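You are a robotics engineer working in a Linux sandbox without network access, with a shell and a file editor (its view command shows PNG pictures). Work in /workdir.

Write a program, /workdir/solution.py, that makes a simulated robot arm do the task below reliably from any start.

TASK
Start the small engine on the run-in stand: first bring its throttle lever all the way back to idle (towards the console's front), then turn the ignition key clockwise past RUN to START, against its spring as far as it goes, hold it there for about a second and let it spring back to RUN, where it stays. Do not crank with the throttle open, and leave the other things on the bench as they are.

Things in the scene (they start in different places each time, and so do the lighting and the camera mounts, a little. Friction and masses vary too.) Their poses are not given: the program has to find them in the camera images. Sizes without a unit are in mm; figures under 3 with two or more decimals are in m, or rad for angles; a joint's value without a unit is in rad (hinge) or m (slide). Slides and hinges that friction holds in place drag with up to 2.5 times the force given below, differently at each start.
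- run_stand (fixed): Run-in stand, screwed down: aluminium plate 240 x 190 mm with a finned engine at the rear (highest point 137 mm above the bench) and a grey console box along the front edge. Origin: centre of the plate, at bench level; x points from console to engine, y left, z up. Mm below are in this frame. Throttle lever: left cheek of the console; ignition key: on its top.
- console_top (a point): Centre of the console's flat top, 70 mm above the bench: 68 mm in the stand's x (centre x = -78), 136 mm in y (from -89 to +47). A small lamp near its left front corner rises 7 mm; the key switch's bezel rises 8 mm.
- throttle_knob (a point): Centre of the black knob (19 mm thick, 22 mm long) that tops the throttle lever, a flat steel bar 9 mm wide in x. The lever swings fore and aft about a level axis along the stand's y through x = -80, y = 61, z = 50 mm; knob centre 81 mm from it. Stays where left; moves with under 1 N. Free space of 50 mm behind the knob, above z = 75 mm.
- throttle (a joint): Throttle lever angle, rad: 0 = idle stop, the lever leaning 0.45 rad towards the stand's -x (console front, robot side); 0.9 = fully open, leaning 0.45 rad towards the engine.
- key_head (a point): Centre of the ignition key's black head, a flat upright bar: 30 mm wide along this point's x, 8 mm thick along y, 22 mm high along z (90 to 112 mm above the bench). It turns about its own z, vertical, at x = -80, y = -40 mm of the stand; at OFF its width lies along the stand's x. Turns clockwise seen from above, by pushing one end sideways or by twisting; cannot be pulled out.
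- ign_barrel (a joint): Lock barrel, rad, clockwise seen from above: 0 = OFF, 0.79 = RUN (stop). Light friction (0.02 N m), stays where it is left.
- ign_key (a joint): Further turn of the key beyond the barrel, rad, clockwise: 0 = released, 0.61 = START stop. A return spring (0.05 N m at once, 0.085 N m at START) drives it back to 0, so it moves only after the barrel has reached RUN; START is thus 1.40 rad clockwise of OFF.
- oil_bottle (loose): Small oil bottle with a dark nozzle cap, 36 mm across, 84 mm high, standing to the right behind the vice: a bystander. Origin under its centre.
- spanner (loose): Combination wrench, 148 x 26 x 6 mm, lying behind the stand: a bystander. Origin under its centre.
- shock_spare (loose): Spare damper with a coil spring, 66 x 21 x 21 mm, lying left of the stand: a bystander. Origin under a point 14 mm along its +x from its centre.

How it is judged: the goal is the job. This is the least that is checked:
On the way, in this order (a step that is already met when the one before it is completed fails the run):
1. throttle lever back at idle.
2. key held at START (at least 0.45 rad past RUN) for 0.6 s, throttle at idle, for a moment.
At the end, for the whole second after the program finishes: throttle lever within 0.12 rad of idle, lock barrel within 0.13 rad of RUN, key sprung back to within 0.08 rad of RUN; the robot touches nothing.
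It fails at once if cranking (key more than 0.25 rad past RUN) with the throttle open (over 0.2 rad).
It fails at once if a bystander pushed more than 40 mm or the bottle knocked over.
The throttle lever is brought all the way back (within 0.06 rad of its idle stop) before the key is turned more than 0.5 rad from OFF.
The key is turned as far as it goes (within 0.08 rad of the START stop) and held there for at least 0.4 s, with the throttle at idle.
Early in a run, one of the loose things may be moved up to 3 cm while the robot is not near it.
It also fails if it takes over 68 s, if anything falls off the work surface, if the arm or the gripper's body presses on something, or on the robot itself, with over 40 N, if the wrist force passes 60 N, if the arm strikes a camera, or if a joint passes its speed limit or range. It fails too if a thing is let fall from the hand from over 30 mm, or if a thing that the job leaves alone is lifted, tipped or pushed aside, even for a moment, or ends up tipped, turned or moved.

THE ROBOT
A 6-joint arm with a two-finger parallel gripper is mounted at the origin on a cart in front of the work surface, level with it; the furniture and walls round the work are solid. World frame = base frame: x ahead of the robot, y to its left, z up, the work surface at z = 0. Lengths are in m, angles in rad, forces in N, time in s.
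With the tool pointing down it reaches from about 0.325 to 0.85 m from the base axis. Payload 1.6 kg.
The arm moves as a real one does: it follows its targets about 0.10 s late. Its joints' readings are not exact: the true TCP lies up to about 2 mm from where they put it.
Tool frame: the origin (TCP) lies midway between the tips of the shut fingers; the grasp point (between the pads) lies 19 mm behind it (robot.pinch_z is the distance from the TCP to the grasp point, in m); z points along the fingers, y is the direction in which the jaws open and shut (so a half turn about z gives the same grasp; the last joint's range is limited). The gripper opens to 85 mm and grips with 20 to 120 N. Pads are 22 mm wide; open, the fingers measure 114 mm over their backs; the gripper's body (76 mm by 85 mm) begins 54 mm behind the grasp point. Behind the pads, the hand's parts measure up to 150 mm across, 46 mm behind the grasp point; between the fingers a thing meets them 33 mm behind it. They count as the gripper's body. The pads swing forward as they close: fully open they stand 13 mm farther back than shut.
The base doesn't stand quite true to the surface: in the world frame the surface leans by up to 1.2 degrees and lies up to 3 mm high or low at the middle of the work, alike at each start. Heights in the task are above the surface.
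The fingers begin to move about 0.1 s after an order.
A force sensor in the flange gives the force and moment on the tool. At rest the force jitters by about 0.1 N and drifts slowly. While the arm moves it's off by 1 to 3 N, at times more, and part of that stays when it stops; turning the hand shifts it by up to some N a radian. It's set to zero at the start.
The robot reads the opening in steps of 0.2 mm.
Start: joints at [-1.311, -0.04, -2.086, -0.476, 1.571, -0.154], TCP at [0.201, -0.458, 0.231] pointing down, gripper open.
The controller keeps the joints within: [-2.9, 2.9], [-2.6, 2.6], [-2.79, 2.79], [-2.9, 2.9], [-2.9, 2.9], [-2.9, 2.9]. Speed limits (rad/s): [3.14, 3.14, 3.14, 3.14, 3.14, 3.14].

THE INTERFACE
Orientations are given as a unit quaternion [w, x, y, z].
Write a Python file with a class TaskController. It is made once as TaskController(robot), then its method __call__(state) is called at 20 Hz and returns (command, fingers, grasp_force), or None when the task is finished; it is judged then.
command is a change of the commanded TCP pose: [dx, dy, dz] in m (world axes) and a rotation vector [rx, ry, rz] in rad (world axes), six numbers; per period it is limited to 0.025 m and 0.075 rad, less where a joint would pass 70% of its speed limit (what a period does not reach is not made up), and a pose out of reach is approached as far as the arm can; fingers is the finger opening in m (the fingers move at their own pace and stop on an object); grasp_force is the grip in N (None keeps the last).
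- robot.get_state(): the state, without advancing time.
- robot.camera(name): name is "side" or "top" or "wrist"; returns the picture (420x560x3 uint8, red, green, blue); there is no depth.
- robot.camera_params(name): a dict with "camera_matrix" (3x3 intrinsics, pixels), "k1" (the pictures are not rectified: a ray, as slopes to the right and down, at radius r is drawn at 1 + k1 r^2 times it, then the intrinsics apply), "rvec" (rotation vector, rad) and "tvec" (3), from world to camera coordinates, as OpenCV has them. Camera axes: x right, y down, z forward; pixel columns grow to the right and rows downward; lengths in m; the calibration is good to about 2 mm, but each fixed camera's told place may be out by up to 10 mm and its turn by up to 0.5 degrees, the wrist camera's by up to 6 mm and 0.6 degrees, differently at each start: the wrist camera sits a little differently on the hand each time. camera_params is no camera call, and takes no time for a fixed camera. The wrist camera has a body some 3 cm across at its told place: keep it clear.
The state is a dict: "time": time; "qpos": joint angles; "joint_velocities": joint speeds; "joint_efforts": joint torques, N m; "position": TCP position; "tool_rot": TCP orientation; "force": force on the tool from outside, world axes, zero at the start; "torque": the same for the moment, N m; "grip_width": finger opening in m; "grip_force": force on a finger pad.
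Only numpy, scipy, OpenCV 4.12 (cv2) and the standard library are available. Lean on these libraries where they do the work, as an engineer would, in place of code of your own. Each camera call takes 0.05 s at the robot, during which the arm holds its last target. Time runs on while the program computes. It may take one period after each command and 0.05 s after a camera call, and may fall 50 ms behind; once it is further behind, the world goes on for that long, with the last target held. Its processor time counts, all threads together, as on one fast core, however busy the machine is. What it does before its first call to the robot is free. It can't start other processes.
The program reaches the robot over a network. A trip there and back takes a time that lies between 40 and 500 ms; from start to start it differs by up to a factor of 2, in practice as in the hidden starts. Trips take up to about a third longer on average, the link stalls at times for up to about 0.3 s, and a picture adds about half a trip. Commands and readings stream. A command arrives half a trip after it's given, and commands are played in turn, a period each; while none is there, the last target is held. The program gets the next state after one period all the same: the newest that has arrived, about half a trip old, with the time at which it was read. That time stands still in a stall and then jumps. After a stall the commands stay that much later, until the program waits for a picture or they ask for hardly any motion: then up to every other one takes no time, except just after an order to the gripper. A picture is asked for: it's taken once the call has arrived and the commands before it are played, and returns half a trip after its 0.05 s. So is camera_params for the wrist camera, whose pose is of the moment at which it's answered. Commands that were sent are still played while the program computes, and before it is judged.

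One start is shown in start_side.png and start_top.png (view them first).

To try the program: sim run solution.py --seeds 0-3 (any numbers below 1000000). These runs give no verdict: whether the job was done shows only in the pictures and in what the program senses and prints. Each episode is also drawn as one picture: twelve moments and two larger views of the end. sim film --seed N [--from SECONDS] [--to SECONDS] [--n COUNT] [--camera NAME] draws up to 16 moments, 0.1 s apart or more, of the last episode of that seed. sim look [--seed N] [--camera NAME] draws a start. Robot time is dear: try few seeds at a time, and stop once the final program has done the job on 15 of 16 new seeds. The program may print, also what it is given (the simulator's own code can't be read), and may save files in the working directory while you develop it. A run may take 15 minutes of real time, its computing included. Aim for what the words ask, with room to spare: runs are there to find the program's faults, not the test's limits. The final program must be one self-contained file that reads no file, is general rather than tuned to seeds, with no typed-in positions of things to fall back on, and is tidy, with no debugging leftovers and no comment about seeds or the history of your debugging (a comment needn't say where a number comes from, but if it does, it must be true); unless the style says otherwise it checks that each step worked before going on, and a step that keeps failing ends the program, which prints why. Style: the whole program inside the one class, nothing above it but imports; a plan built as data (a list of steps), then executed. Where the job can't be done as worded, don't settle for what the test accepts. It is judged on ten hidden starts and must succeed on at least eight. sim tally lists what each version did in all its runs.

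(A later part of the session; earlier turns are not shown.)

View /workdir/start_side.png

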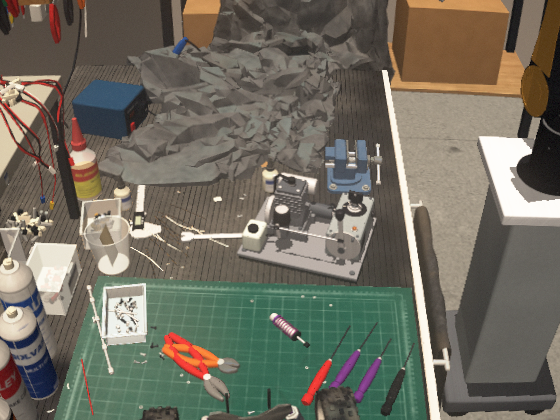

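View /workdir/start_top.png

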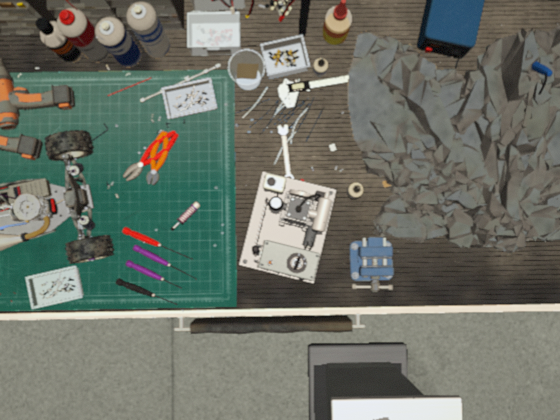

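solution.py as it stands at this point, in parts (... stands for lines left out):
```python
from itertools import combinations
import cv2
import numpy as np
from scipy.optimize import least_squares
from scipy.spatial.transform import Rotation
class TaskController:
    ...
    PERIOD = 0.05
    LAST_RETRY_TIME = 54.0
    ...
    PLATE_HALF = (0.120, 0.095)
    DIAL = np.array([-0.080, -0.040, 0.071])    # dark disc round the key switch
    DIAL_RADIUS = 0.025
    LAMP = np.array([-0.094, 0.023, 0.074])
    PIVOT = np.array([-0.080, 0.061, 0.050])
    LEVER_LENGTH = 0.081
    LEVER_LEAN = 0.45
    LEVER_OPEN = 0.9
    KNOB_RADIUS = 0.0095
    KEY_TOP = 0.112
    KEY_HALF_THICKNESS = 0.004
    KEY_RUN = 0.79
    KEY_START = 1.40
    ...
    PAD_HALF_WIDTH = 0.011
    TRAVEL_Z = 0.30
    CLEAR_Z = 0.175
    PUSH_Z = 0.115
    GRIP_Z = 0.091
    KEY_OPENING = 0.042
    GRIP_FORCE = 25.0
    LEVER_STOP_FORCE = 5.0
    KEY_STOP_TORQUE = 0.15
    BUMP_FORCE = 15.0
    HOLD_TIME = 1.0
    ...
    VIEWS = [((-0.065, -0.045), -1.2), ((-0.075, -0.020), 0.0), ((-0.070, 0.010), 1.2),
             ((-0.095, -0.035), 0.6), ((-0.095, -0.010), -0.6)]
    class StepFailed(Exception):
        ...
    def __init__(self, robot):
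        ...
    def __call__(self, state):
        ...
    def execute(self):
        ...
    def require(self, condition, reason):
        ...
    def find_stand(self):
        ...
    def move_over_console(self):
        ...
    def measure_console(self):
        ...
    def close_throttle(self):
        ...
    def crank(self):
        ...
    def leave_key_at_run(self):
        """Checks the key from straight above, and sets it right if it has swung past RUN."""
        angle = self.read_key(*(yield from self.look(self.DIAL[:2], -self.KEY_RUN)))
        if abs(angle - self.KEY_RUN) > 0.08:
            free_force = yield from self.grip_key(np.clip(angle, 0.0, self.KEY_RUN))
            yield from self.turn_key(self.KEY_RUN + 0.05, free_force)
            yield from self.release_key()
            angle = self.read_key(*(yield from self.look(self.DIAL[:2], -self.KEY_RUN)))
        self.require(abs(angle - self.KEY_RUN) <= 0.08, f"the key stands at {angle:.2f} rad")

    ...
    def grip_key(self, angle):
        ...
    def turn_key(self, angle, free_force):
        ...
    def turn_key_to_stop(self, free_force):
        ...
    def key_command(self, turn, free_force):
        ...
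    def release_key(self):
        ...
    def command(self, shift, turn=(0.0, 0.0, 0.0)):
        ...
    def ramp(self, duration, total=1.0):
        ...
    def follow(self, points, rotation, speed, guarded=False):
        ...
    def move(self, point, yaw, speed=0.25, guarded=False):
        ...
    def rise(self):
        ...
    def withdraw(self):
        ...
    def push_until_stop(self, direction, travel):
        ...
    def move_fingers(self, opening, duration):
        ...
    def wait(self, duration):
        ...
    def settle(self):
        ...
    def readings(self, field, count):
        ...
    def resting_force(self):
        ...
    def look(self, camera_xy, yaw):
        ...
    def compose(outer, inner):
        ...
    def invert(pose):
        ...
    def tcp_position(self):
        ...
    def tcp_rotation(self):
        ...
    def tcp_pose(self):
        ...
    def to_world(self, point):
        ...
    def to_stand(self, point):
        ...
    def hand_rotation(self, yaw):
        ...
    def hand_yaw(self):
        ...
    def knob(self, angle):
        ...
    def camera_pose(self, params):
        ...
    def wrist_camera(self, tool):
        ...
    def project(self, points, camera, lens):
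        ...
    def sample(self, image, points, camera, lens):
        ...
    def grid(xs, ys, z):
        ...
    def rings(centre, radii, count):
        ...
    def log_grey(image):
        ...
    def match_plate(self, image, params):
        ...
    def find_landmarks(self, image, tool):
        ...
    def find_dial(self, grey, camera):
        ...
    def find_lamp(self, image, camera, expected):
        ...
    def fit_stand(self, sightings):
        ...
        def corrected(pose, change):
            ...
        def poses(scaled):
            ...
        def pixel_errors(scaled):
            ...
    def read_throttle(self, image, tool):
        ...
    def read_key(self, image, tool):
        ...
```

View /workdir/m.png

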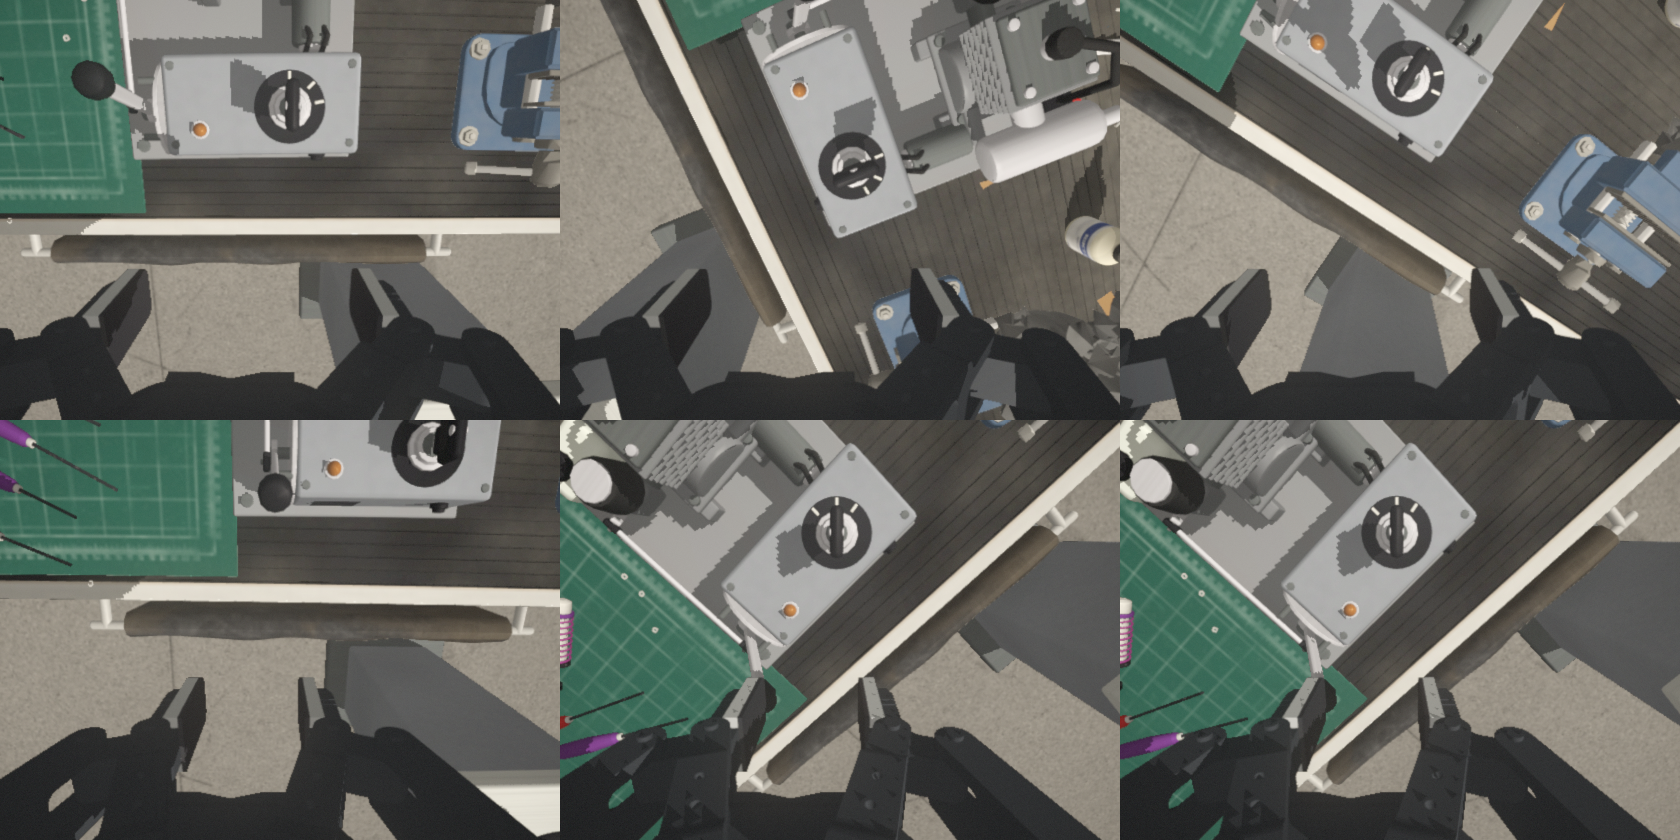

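```bash
cd /workdir; python - <<'E'
s=open('solution.py').read()
def rep(a,b):
    global s
    assert s.count(a)==1,a
    s=s.replace(a,b)
rep('''self.KEY_RUN + 0.05, free_force)
''','''self.KEY_RUN + 0.05, free_force)
            yield from self.wait(0.3)
''')
rep('and sets it right if it has swung past RUN','and sets it right if it is not at RUN')
open('solution.py','w').write(s)
E
sed -n 1,300p solution.py; sim run solution.py --seeds 100-107
```

```text
from itertools import combinations

import cv2
import numpy as np
from scipy.optimize import least_squares
from scipy.spatial.transform import Rotation


class TaskController:
    """Starts the engine on the run-in stand: throttle to idle, key to START, key back to RUN.

    The top camera finds the stand roughly. Three wrist pictures then fix its pose together
    with the wrist camera's mount. The stops of the lever and the key are found by feel.
    A pose is a pair (Rotation, position); points are in the stand's frame unless said otherwise.
    """

    PERIOD = 0.05
    LAST_RETRY_TIME = 54.0

    # The stand's shape.
    PLATE_HALF = (0.120, 0.095)
    DIAL = np.array([-0.080, -0.040, 0.071])    # dark disc round the key switch
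    DIAL_RADIUS = 0.025
    LAMP = np.array([-0.094, 0.023, 0.074])
    PIVOT = np.array([-0.080, 0.061, 0.050])
    LEVER_LENGTH = 0.081
    LEVER_LEAN = 0.45
    LEVER_OPEN = 0.9
    KNOB_RADIUS = 0.0095
    KEY_TOP = 0.112
    KEY_HALF_THICKNESS = 0.004
    KEY_RUN = 0.79
    KEY_START = 1.40

    # How the hand works on it.
    PAD_HALF_WIDTH = 0.011
    TRAVEL_Z = 0.30
    CLEAR_Z = 0.175
    PUSH_Z = 0.115
    GRIP_Z = 0.091
    KEY_OPENING = 0.042
    GRIP_FORCE = 25.0
    LEVER_STOP_FORCE = 5.0
    KEY_STOP_TORQUE = 0.15
    BUMP_FORCE = 15.0
    HOLD_TIME = 1.0
    # Wrist camera's x and y, and the hand's yaw; the last two views are spares.
    VIEWS = [((-0.065, -0.045), -1.2), ((-0.075, -0.020), 0.0), ((-0.070, 0.010), 1.2),
             ((-0.095, -0.035), 0.6), ((-0.095, -0.010), -0.6)]

    class StepFailed(Exception):
        """A step did not have its effect; the message says why."""

    def __init__(self, robot):
        self.robot = robot
        self.state = None
        self.position = self.rotation = None    # commanded TCP pose, world frame
        self.opening = 0.085
        self.stand = None                       # stand -> world
        self.mount = None                       # wrist camera -> tool
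        self.lens = None
        self.key_angle = 0.0                    # clockwise from OFF
        self.plan = [
            # (name, action, tries)
            ("find the stand", self.find_stand, 3),
            ("move over the console", self.move_over_console, 2),
            ("measure the console", self.measure_console, 2),
            ("bring the throttle to idle", self.close_throttle, 3),
            ("crank the engine", self.crank, 2),
            ("leave the key at RUN", self.leave_key_at_run, 2),
        ]
        self.program = self.execute()

    def __call__(self, state):
        self.state = state
        command = next(self.program, None)
        return None if command is None else (command, self.opening, self.GRIP_FORCE)

    def execute(self):
        """Runs the plan. Actions are generators that yield one command per period."""
        self.position, self.rotation = self.tcp_position(), self.tcp_rotation()
        for name, action, tries in self.plan:
            for attempt in range(1, tries + 1):
                try:
                    yield from action()
                    break
                except self.StepFailed as failure:
                    print(f"{name}, try {attempt} of {tries}: {failure}")
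                    yield from self.withdraw()
                    if attempt == tries or self.state["time"] > self.LAST_RETRY_TIME:
                        print(f"Stopped: could not {name}.")
                        return
        print("Done: throttle at idle, engine cranked, key at RUN.")

    def require(self, condition, reason):
        if not condition:
            raise self.StepFailed(reason)

    # ---------------------------------------------------------------- steps

    def find_stand(self):
        yield from self.wait(self.PERIOD)
        params = self.robot.camera_params("top")
        score, x, y, yaw = self.match_plate(self.robot.camera("top"), params)
        self.require(score > 0.35, f"no stand in the top picture (best match {score:.2f})")
        self.stand = (Rotation.from_rotvec([0, 0, yaw]), np.array([x, y, 0.0]))

        self.lens = self.robot.camera_params("wrist")
        self.state = self.robot.get_state()
        self.mount = self.compose(self.invert(self.tcp_pose()), self.camera_pose(self.lens))

    def move_over_console(self):
        """Swings round the base, high above the bench."""
        start = self.position
        goal = self.to_world(self.DIAL)
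        bearing = np.linspace(np.arctan2(start[1], start[0]), np.arctan2(goal[1], goal[0]), 25)
        radius = np.linspace(np.hypot(*start[:2]), np.hypot(*goal[:2]), 25)
        height = np.interp(np.arange(25), [0, 6], [start[2], self.TRAVEL_Z])
        path = np.c_[radius * np.cos(bearing), radius * np.sin(bearing), height]
        yield from self.follow(path[1:], self.hand_rotation(self.VIEWS[0][1]), speed=0.5)
        yield from self.settle()
        self.require(np.linalg.norm(self.position - path[-1]) < 0.02, "the arm did not get there")

    def measure_console(self):
        """Turning the hand between the pictures tells the camera's offset from the stand's."""
        sightings = []
        for camera_xy, yaw in self.VIEWS:
            image, tool = yield from self.look(camera_xy, yaw)
            pixels = self.find_landmarks(image, tool)
            if pixels is None:
                continue
            for earlier in combinations(sightings, 2):
                stand, mount, error = self.fit_stand([*earlier, (tool, pixels)])
                if error < 1.5:
                    self.stand, self.mount = stand, mount
                    return
            sightings.append((tool, pixels))
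        raise self.StepFailed(f"dial and lamp seen in {len(sightings)} pictures; no three agree")

    def close_throttle(self):
        """Sweeps the shut fingers over the lever's whole travel until they feel the idle stop."""
        reach = self.KNOB_RADIUS + self.PAD_HALF_WIDTH
        start_x = self.knob(self.LEVER_OPEN)[0] + reach + 0.009
        stop_x = self.knob(0.0)[0] + reach
        y = self.PIVOT[1]

        self.opening = 0.0
        yield from self.move([start_x, y, self.CLEAR_Z], 0.0)
        yield from self.settle()
        self.require(self.state["grip_width"] < 0.004, "the fingers did not shut")
        yield from self.move([start_x, y, self.PUSH_Z], 0.0, speed=0.08, guarded=True)
        yield from self.move([stop_x + 0.006, y, self.PUSH_Z], 0.0, speed=0.06, guarded=True)
        felt = yield from self.push_until_stop(self.stand[0].apply([-1.0, 0, 0]), 0.013)
        yield from self.move([stop_x + 0.010, y, self.PUSH_Z], 0.0, speed=0.03)
        yield from self.rise()
        self.require(felt, "the idle stop was not felt")

        # From in front, the black knob shows against the bright plate.
        self.opening = self.KEY_OPENING
        angle = self.read_throttle(*(yield from self.look((-0.135, y), 0.0)))
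        self.require(angle is not None, "the throttle knob is not in the picture")
        self.require(abs(angle) < 0.06, f"the lever stands {angle:.2f} rad from idle")

    def crank(self):
        """Turns the key to its START stop, holds it there and lets it spring back."""
        free_force = yield from self.grip_key(self.key_angle)
        spring_torque = yield from self.turn_key_to_stop(free_force)
        held = []
        for _ in range(round(self.HOLD_TIME / self.PERIOD)):
            yield self.key_command(0.0, free_force)
            held.append(self.state["torque"][2] - spring_torque)
        angle, torque = -self.hand_yaw(), np.median(held)
        yield from self.release_key()
        self.require(torque > 0.7 * self.KEY_STOP_TORQUE,
                     f"the START stop was not felt ({torque:.2f} N m at {angle:.2f} rad)")

    def leave_key_at_run(self):
        """Checks the key from straight above, and sets it right if it is not at RUN."""
        angle = self.read_key(*(yield from self.look(self.DIAL[:2], -self.KEY_RUN)))
        if abs(angle - self.KEY_RUN) > 0.08:
            free_force = yield from self.grip_key(np.clip(angle, 0.0, self.KEY_RUN))
            yield from self.turn_key(self.KEY_RUN + 0.05, free_force)
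            yield from self.wait(0.3)
            yield from self.release_key()
            angle = self.read_key(*(yield from self.look(self.DIAL[:2], -self.KEY_RUN)))
        self.require(abs(angle - self.KEY_RUN) <= 0.08, f"the key stands at {angle:.2f} rad")

    # ---------------------------------------------------------------- handling the key

    def grip_key(self, angle):
        """Takes the key's head from above; returns the force reading of the free hand."""
        self.key_angle = angle
        self.opening = self.KEY_OPENING
        yield from self.move([*self.DIAL[:2], self.CLEAR_Z], -angle)
        yield from self.move([*self.DIAL[:2], self.GRIP_Z], -angle, speed=0.08, guarded=True)
        yield from self.settle()
        yield from self.move([*self.DIAL[:2], self.GRIP_Z], -angle)
        free_force = yield from self.resting_force()
        yield from self.move_fingers(0.0, 0.8)
        width = self.state["grip_width"]
        self.require(abs(width - 2 * self.KEY_HALF_THICKNESS) < 0.004,
                     f"the fingers stopped at {1000 * width:.1f} mm, not on the key")
        return free_force

    def turn_key(self, angle, free_force):
        for share in self.ramp(abs(angle - self.key_angle) / 0.7, angle - self.key_angle):
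            yield self.key_command(share, free_force)

    def turn_key_to_stop(self, free_force):
        """Turns on until the torque rises; returns the torque reading from before the rise.

        That reading is taken just short of the stop, as the sensor's zero shifts with the turn.
        """
        short_of_stop = self.KEY_START - 0.04
        yield from self.turn_key(short_of_stop, free_force)
        spring_torque = self.state["torque"][2]
        deadline = self.state["time"] + 4.0
        while self.key_angle < self.KEY_START + 0.15 and self.state["time"] < deadline:
            angle, rise = -self.hand_yaw(), self.state["torque"][2] - spring_torque
            if angle < short_of_stop:
                spring_torque += 0.5 * rise
            elif rise > self.KEY_STOP_TORQUE:
                break
            yield self.key_command(0.005 if self.key_angle - angle < 0.03 else 0.0, free_force)
        return spring_torque

    def key_command(self, turn, free_force):
        """Turns the hand clockwise, giving way to side forces so as to stay on the key's axis."""
        side = (self.state["force"] - free_force) * [1, 1, 0]
        size = np.linalg.norm(side)
        self.require(size < 40.0, f"the key pushes the hand aside with {size:.0f} N")
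        give = side / max(size, 1e-9) * np.clip(size - 4.0, 0.0, 15.0) * 5e-6
        self.key_angle += turn
        return self.command(give, [0, 0, -turn])

    def release_key(self):
        """Opens slowly, so that the spring brings the key back without a jolt."""
        yield from self.move_fingers(self.KEY_OPENING, 1.0)
        self.key_angle = min(self.key_angle, self.KEY_RUN)
        self.require(self.state["grip_width"] > self.KEY_OPENING - 0.004, "the fingers did not open")
        yield from self.rise()

    # ---------------------------------------------------------------- motion

    def command(self, shift, turn=(0.0, 0.0, 0.0)):
        self.position = self.position + shift
        self.rotation = Rotation.from_rotvec(turn) * self.rotation
        return np.r_[shift, turn]

    def ramp(self, duration, total=1.0):
        """Per-period shares of a total, starting and ending softly."""
        count = int(np.ceil(max(duration, 0.15) / self.PERIOD))
        return total * np.diff((1 - np.cos(np.linspace(0, np.pi, count + 1))) / 2)

    def follow(self, points, rotation, speed, guarded=False):
        """Moves through world points; a guarded move fails if the hand bumps into something."""
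        path = np.vstack([self.position, points])
        distance = np.r_[0.0, np.cumsum(np.linalg.norm(np.diff(path, axis=0), axis=1))]
        turn = (rotation * self.rotation.inv()).as_rotvec()
        duration = np.pi / 2 * max(distance[-1] / speed, np.linalg.norm(turn) / 1.35)
        free_force = np.array(self.state["force"])
        done = 0.0
        for share in self.ramp(duration):
            done += share
            point = np.array([np.interp(done * distance[-1], distance, axis) for axis in path.T])
            yield self.command(point - self.position, turn * share)
            force = np.linalg.norm(self.state["force"] - free_force)
            self.require(not guarded or force < self.BUMP_FORCE, f"bumped with {force:.0f} N")

    def move(self, point, yaw, speed=0.25, guarded=False):
        yield from self.follow([self.to_world(point)], self.hand_rotation(yaw), speed, guarded)

    def rise(self):
        lift = max(self.stand[1][2] + self.CLEAR_Z - self.position[2], 0.0)
        yield from self.follow([self.position + [0, 0, lift]], self.rotation, speed=0.15)

    def withdraw(self):
        """After a failure: lets go of the key, if it is held, and lifts the hand clear."""
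        if self.stand is None:
            return
        if self.to_stand(self.position)[2] < self.KEY_TOP - 0.005:
            yield from self.move_fingers(self.KEY_OPENING, 1.0)
            self.key_angle = min(self.key_angle, self.KEY_RUN)
        yield from self.rise()
        yield from self.settle()

    def push_until_stop(self, direction, travel):
        """Creeps on until the force rises, never far ahead of the position last reported."""
        yield from self.wait(0.3)
        free_force = yield from self.resting_force()
        start = self.position
        deadline = self.state["time"] + 8.0
        while (self.position - start) @ direction < travel and self.state["time"] < deadline:
            if (free_force - self.state["force"]) @ direction > self.LEVER_STOP_FORCE:
                return True
            lead = (self.position - self.tcp_position()) @ direction
            yield self.command(direction * (0.00025 if lead < 0.003 else 0.0))
        return False

    def move_fingers(self, opening, duration):
seed 100: ran (32.65 s, 0.36 s of it while the program computed)
  peaks (forces smoothed over 0.04 s; joint_speed as a share of its limit): {'wrist_N': 10.89, 'joint_speed': 0.47}
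  printed:
    Done: throttle at idle, engine cranked, key at RUN.
seed 101: ran (32.19 s, 0.23 s of it while the program computed)
  peaks (forces smoothed over 0.04 s; joint_speed as a share of its limit): {'wrist_N': 12.2, 'joint_speed': 0.47}
  printed:
    Done: throttle at idle, engine cranked, key at RUN.
seed 102: ran (33.53 s, 0.21 s of it while the program computed)
  peaks (forces smoothed over 0.04 s; joint_speed as a share of its limit): {'wrist_N': 12.18, 'joint_speed': 0.47}
  printed:
    Done: throttle at idle, engine cranked, key at RUN.
seed 103: ran (32.67 s, 0.25 s of it while the program computed)
  peaks (forces smoothed over 0.04 s; joint_speed as a share of its limit): {'wrist_N': 9.76, 'joint_speed': 0.47}
  printed:
    Done: throttle at idle, engine cranked, key at RUN.
seed 104: ran (33.8 s, 0.28 s of it while the program computed)
  peaks (forces smoothed over 0.04 s; joint_speed as a share of its limit): {'wrist_N': 11.58, 'joint_speed': 0.47}
  printed:
    Done: throttle at idle, engine cranked, key at RUN.
seed 105: ran (32.5 s, 0.07 s of it while the program computed)
  peaks (forces smoothed over 0.04 s; joint_speed as a share of its limit): {'wrist_N': 10.96, 'joint_speed': 0.47}
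  printed:
    Done: throttle at idle, engine cranked, key at RUN.
seed 106: ran (31.87 s, 0.14 s of it while the program computed)
  peaks (forces smoothed over 0.04 s; joint_speed as a share of its limit): {'wrist_N': 14.58, 'joint_speed': 0.47}
  printed:
    Done: throttle at idle, engine cranked, key at RUN.
seed 107: ran (32.6 s, 0.39 s of it while the program computed)
  peaks (forces smoothed over 0.04 s; joint_speed as a share of its limit): {'wrist_N': 9.78, 'joint_speed': 0.47}
  printed:
    Done: throttle at idle, engine cranked, key at RUN.
seed 100 drawn, picture: /workdir/pics/film_19_100.png
seed 101 drawn, picture: /workdir/pics/film_19_101.png
seed 102 drawn, picture: /workdir/pics/film_19_102.png
seed 103 drawn, picture: /workdir/pics/film_19_103.png
seed 104 drawn, picture: /workdir/pics/film_19_104.png
seed 105 drawn, picture: /workdir/pics/film_19_105.png
seed 106 drawn, picture: /workdir/pics/film_19_106.png
seed 107 drawn, picture: /workdir/pics/film_19_107.png
8 run
```

```bash
cd /workdir; sim run solution.py --seeds 108-115 | grep -v drawn; sim tally; python -c "
import cv2,glob,numpy as np
I=[cv2.imread(glob.glob(f'pics/film_*_{s}.png')[0]) for s in range(100,116)]
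W=[i[675:1025,130:430] for i in I]
cv2.imwrite('m.png',np.vstack([np.hstack(W[k:k+6]+[W[0]*0]*(6-len(W[k:k+6]))) for k in (0,6,12)]))
T=[cv2.resize(i[675+90:675+340,750:1050],None,fx=1.4,fy=1.4) for i in I]
cv2.imwrite('z.png',np.vstack([np.hstack(T[k:k+4]) for k in (0,4,8,12)]))"
```

View /workdir/m.png

View /workdir/z.png

```text
seed 108: ran (32.36 s, 0.21 s of it while the program computed)
  peaks (forces smoothed over 0.04 s; joint_speed as a share of its limit): {'wrist_N': 11.43, 'joint_speed': 0.46}
  printed:
    Done: throttle at idle, engine cranked, key at RUN.
seed 109: ran (33.3 s, 0.39 s of it while the program computed)
  peaks (forces smoothed over 0.04 s; joint_speed as a share of its limit): {'wrist_N': 11.52, 'joint_speed': 0.47}
  printed:
    Done: throttle at idle, engine cranked, key at RUN.
seed 110: ran (32.22 s, 0.15 s of it while the program computed)
  peaks (forces smoothed over 0.04 s; joint_speed as a share of its limit): {'wrist_N': 16.76, 'joint_speed': 0.46}
  printed:
    Done: throttle at idle, engine cranked, key at RUN.
seed 111: ran (32.9 s, 0.33 s of it while the program computed)
  peaks (forces smoothed over 0.04 s; joint_speed as a share of its limit): {'wrist_N': 10.78, 'joint_speed': 0.47}
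  printed:
    Done: throttle at idle, engine cranked, key at RUN.
seed 112: ran (32.54 s, 0.28 s of it while the program computed)
  peaks (forces smoothed over 0.04 s; joint_speed as a share of its limit): {'wrist_N': 15.41, 'joint_speed': 0.47}
  printed:
    Done: throttle at idle, engine cranked, key at RUN.
seed 113: ran (31.99 s, 0.47 s of it while the program computed)
  peaks (forces smoothed over 0.04 s; joint_speed as a share of its limit): {'wrist_N': 8.77, 'joint_speed': 0.48}
  printed:
    Done: throttle at idle, engine cranked, key at RUN.
seed 114: ran (31.91 s, 0.25 s of it while the program computed)
  peaks (forces smoothed over 0.04 s; joint_speed as a share of its limit): {'wrist_N': 10.13, 'joint_speed': 0.47}
  printed:
    Done: throttle at idle, engine cranked, key at RUN.
seed 115: ran (33.48 s, 0.45 s of it while the program computed)
  peaks (forces smoothed over 0.04 s; joint_speed as a share of its limit): {'wrist_N': 10.23, 'joint_speed': 0.48}
  printed:
    Done: throttle at idle, engine cranked, key at RUN.
8 run
version 1, probe0.py: 1 runs, on seeds 0; peak wrist force 0 N, highest fall 0 mm, largest shift of a thing to be left alone 0 mm
version 2, probe1.py: 2 runs, on seeds 2-3; peak wrist force 1 N, highest fall 0 mm, largest shift of a thing to be left alone 0 mm
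version 3, dev.py: 1 runs, on seeds 2; peak wrist force 10 N, highest fall 0 mm, largest shift of a thing to be left alone 0 mm
version 4, dev.py: 5 runs, on seeds 10-14; peak wrist force 18 N, highest fall 0 mm, largest shift of a thing to be left alone 0 mm
version 5, fault.py: 1 runs, on seeds 20; peak wrist force 12 N, highest fall 0 mm, largest shift of a thing to be left alone 0 mm
version 6, dev.py: 1 runs, on seeds 13; peak wrist force 18 N, highest fall 0 mm, largest shift of a thing to be left alone 0 mm
version 7, solution.py as it stands: 16 runs, on seeds 100-115; peak wrist force 17 N, highest fall 0 mm, largest shift of a thing to be left alone 0 mm
```

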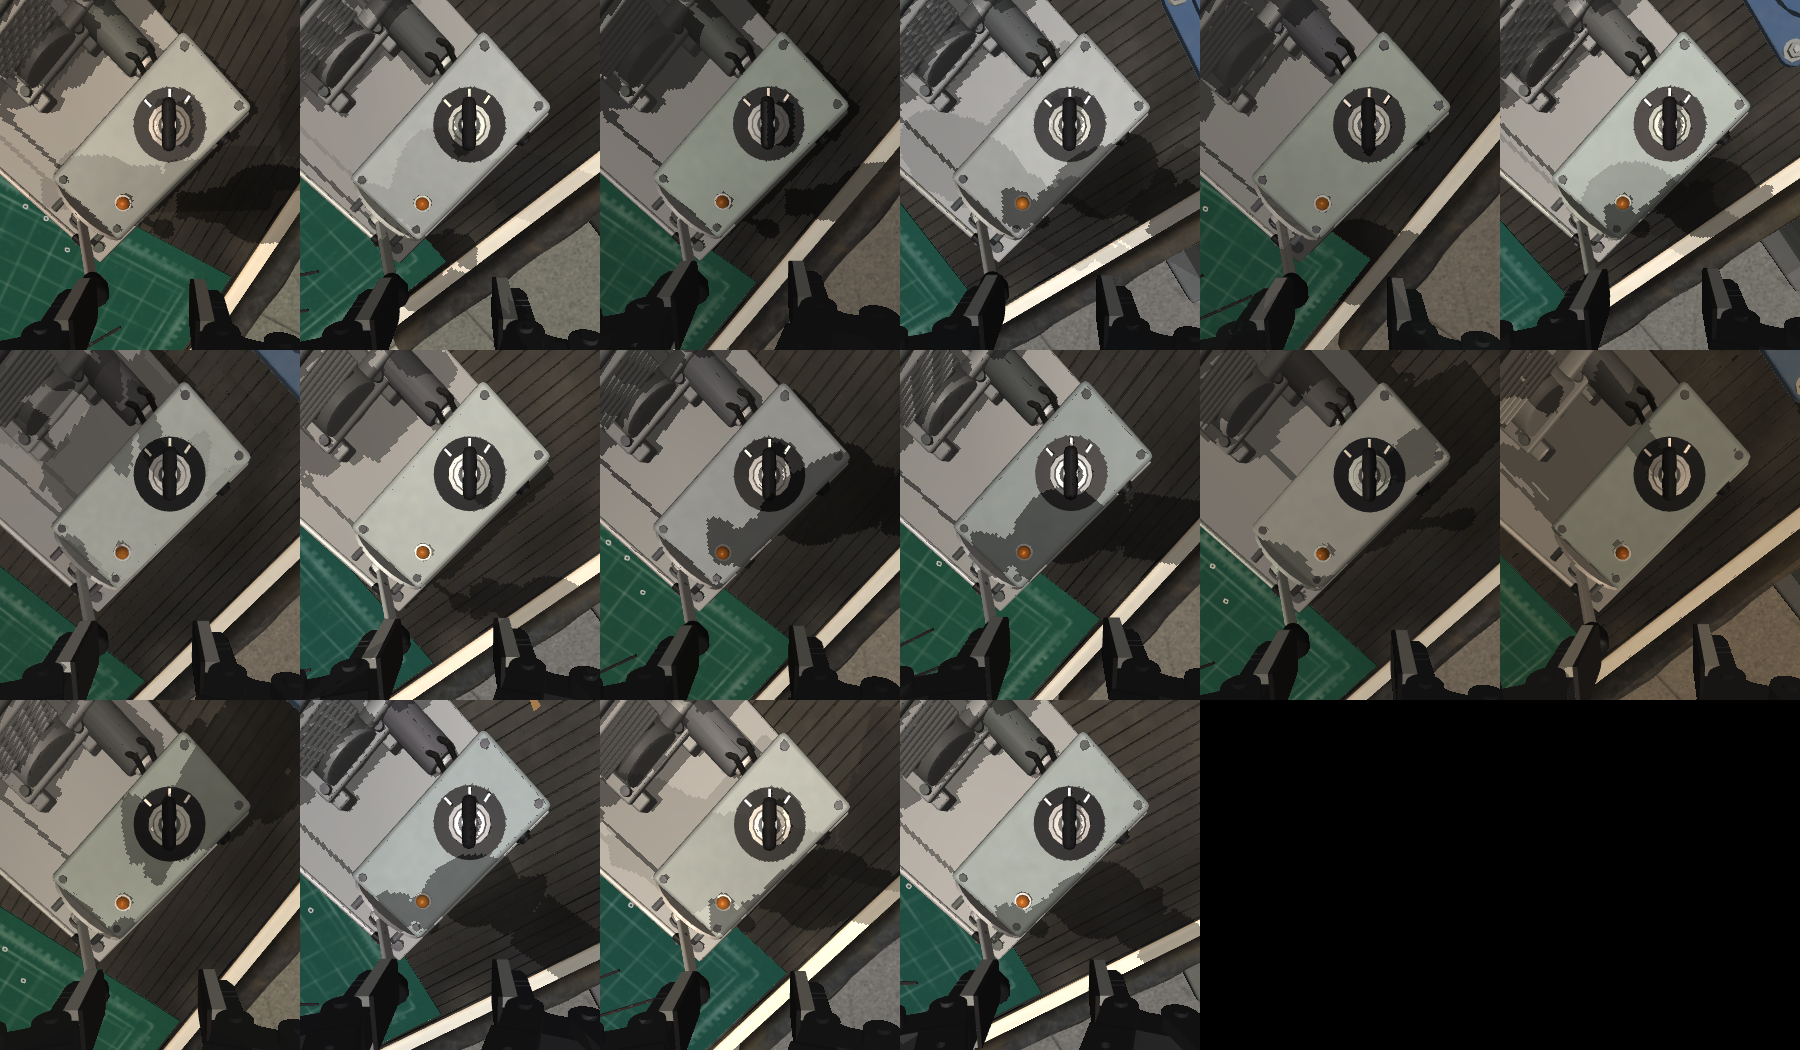

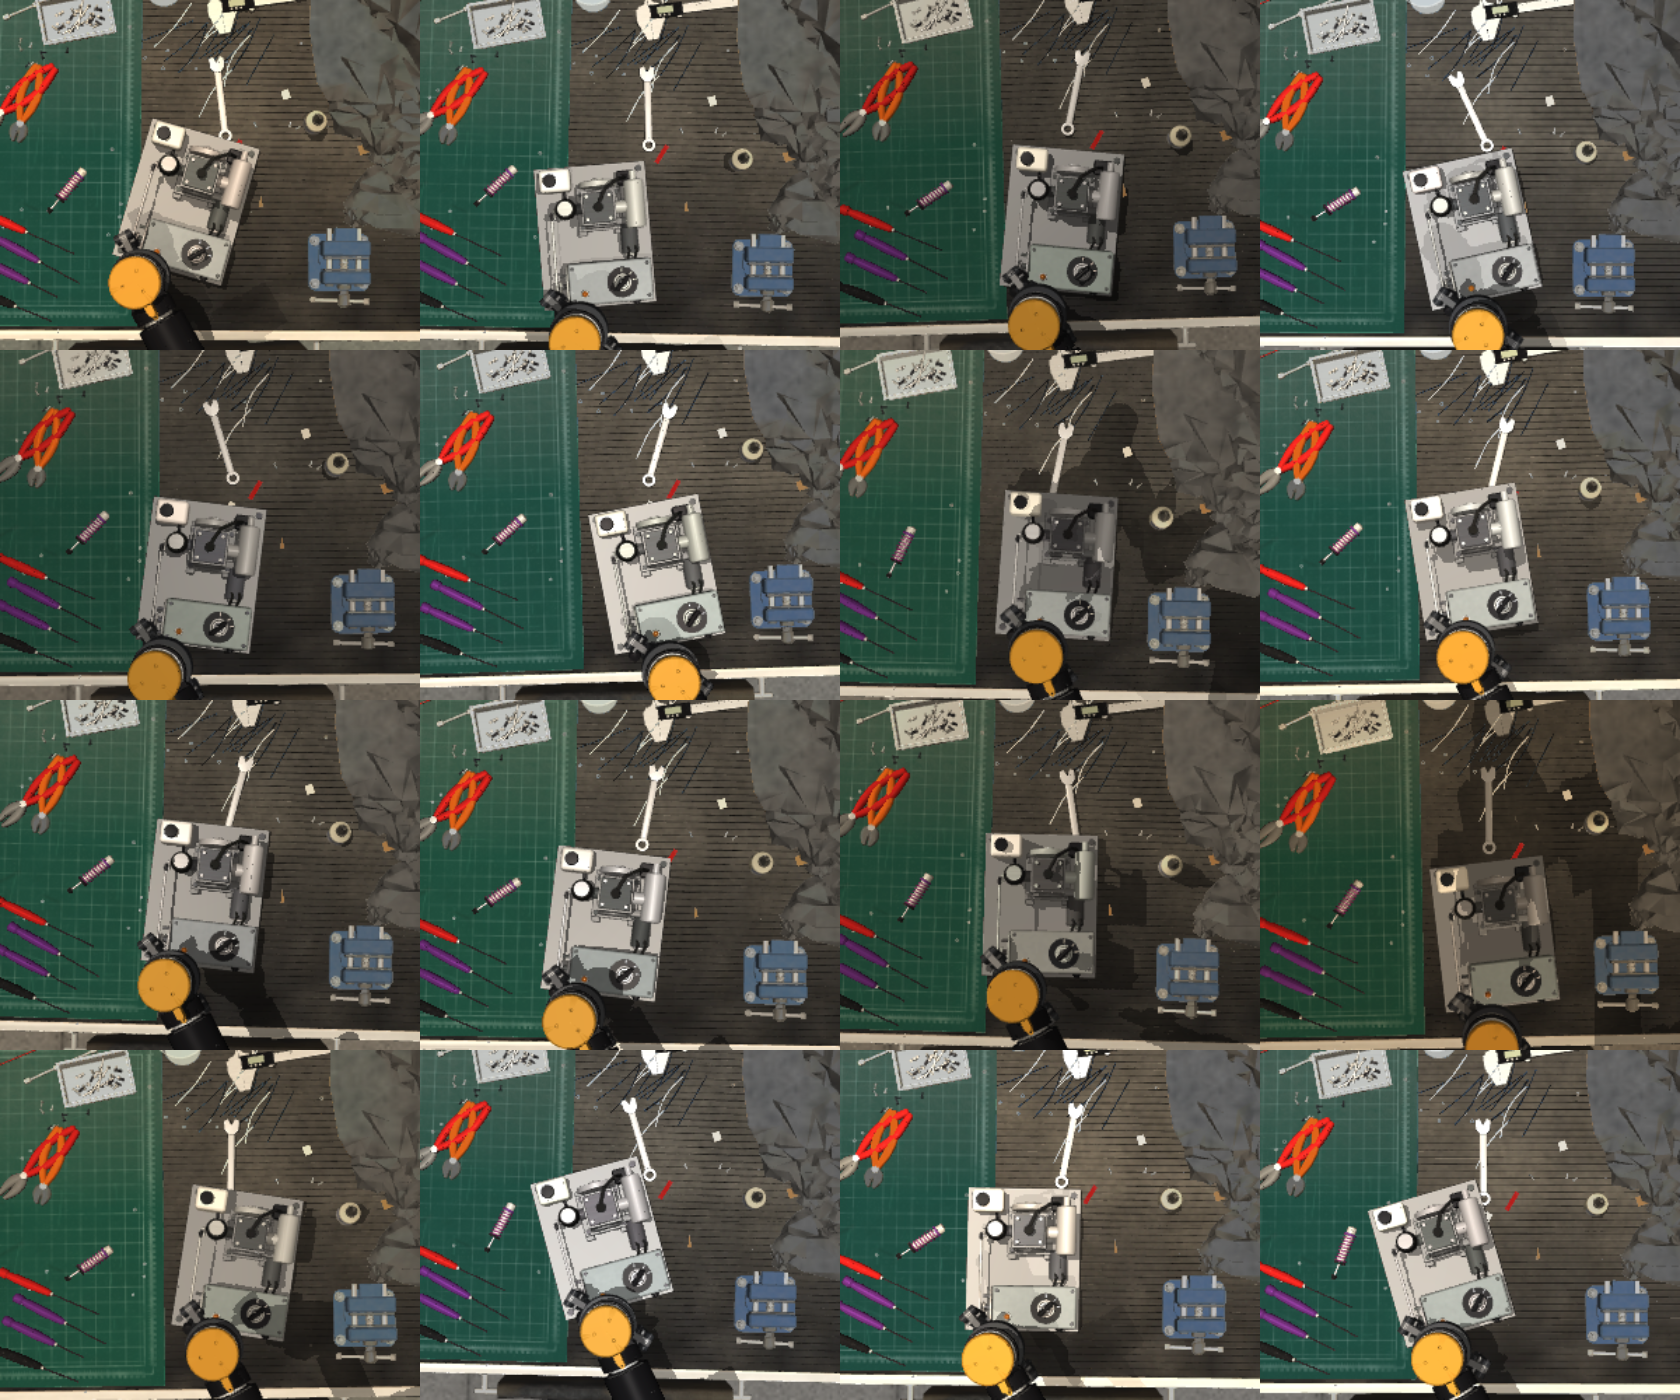

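```bash
cd /workdir; cat > marg.py <<'E'
import subprocess,pickle,glob,cv2,numpy as np
from solution import *
c=TaskController(None); p=pickle.load(open('d/p0.pkl','rb'))['top'][1]
for s in [102,106,110,111]+list(range(200,226)):
    f=subprocess.run(['sim','look','--seed',str(s),'--camera','top'],capture_output=True,text=True).stdout.split()[-1]
    im=cv2.imread(f)[...,::-1].copy(); print(s,np.round(c.match_plate(im,p),2),round(im.mean()))
for s in range(100,116):
    im=cv2.imread(glob.glob(f'pics/film_*_{s}.png')[0])[675+185:675+222,235:272].astype(float); o=im[...,2]-im[...,0]; print(int(o.max()-np.median(o)),end=' ')
E
python marg.py
```

```text
102 [ 0.53  0.57  0.29 -0.08] 115
106 [ 0.55  0.58  0.3  -0.04] 118
110 [0.5  0.6  0.33 0.  ] 108
111 [0.55 0.55 0.27 0.12] 117
200 [0.53 0.58 0.29 0.2 ] 107
201 [0.52 0.59 0.33 0.04] 106
202 [0.53 0.57 0.33 0.12] 113
203 [ 0.54  0.57  0.37 -0.28] 112
204 [0.51 0.61 0.29 0.08] 121
205 [ 0.56  0.58  0.35 -0.08] 113
206 [ 0.49  0.59  0.33 -0.08] 118
207 [0.53 0.57 0.29 0.  ] 106
208 [0.54 0.63 0.33 0.  ] 118
209 [ 0.54  0.56  0.27 -0.16] 108
210 [ 0.52  0.56  0.38 -0.16] 109
211 [0.55 0.61 0.29 0.  ] 118
212 [ 0.52  0.63  0.28 -0.04] 110
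213 [ 0.52  0.62  0.29 -0.16] 114
214 [0.51 0.56 0.3  0.04] 120
215 [0.54 0.61 0.36 0.  ] 112
216 [ 0.52  0.61  0.31 -0.28] 113
217 [ 0.52  0.57  0.29 -0.12] 115
218 [ 0.54  0.58  0.3  -0.04] 111
219 [0.49 0.58 0.33 0.2 ] 115
220 [0.52 0.6  0.28 0.28] 114
221 [0.51 0.58 0.38 0.24] 111
222 [ 0.52  0.59  0.29 -0.16] 109
223 [ 0.51  0.59  0.3  -0.12] 117
224 [ 0.53  0.57  0.28 -0.24] 116
225 [ 0.53  0.58  0.31 -0.16] 108
139 144 96 152 99 132 113 137 119 131 106 109 127 137 149 161
```

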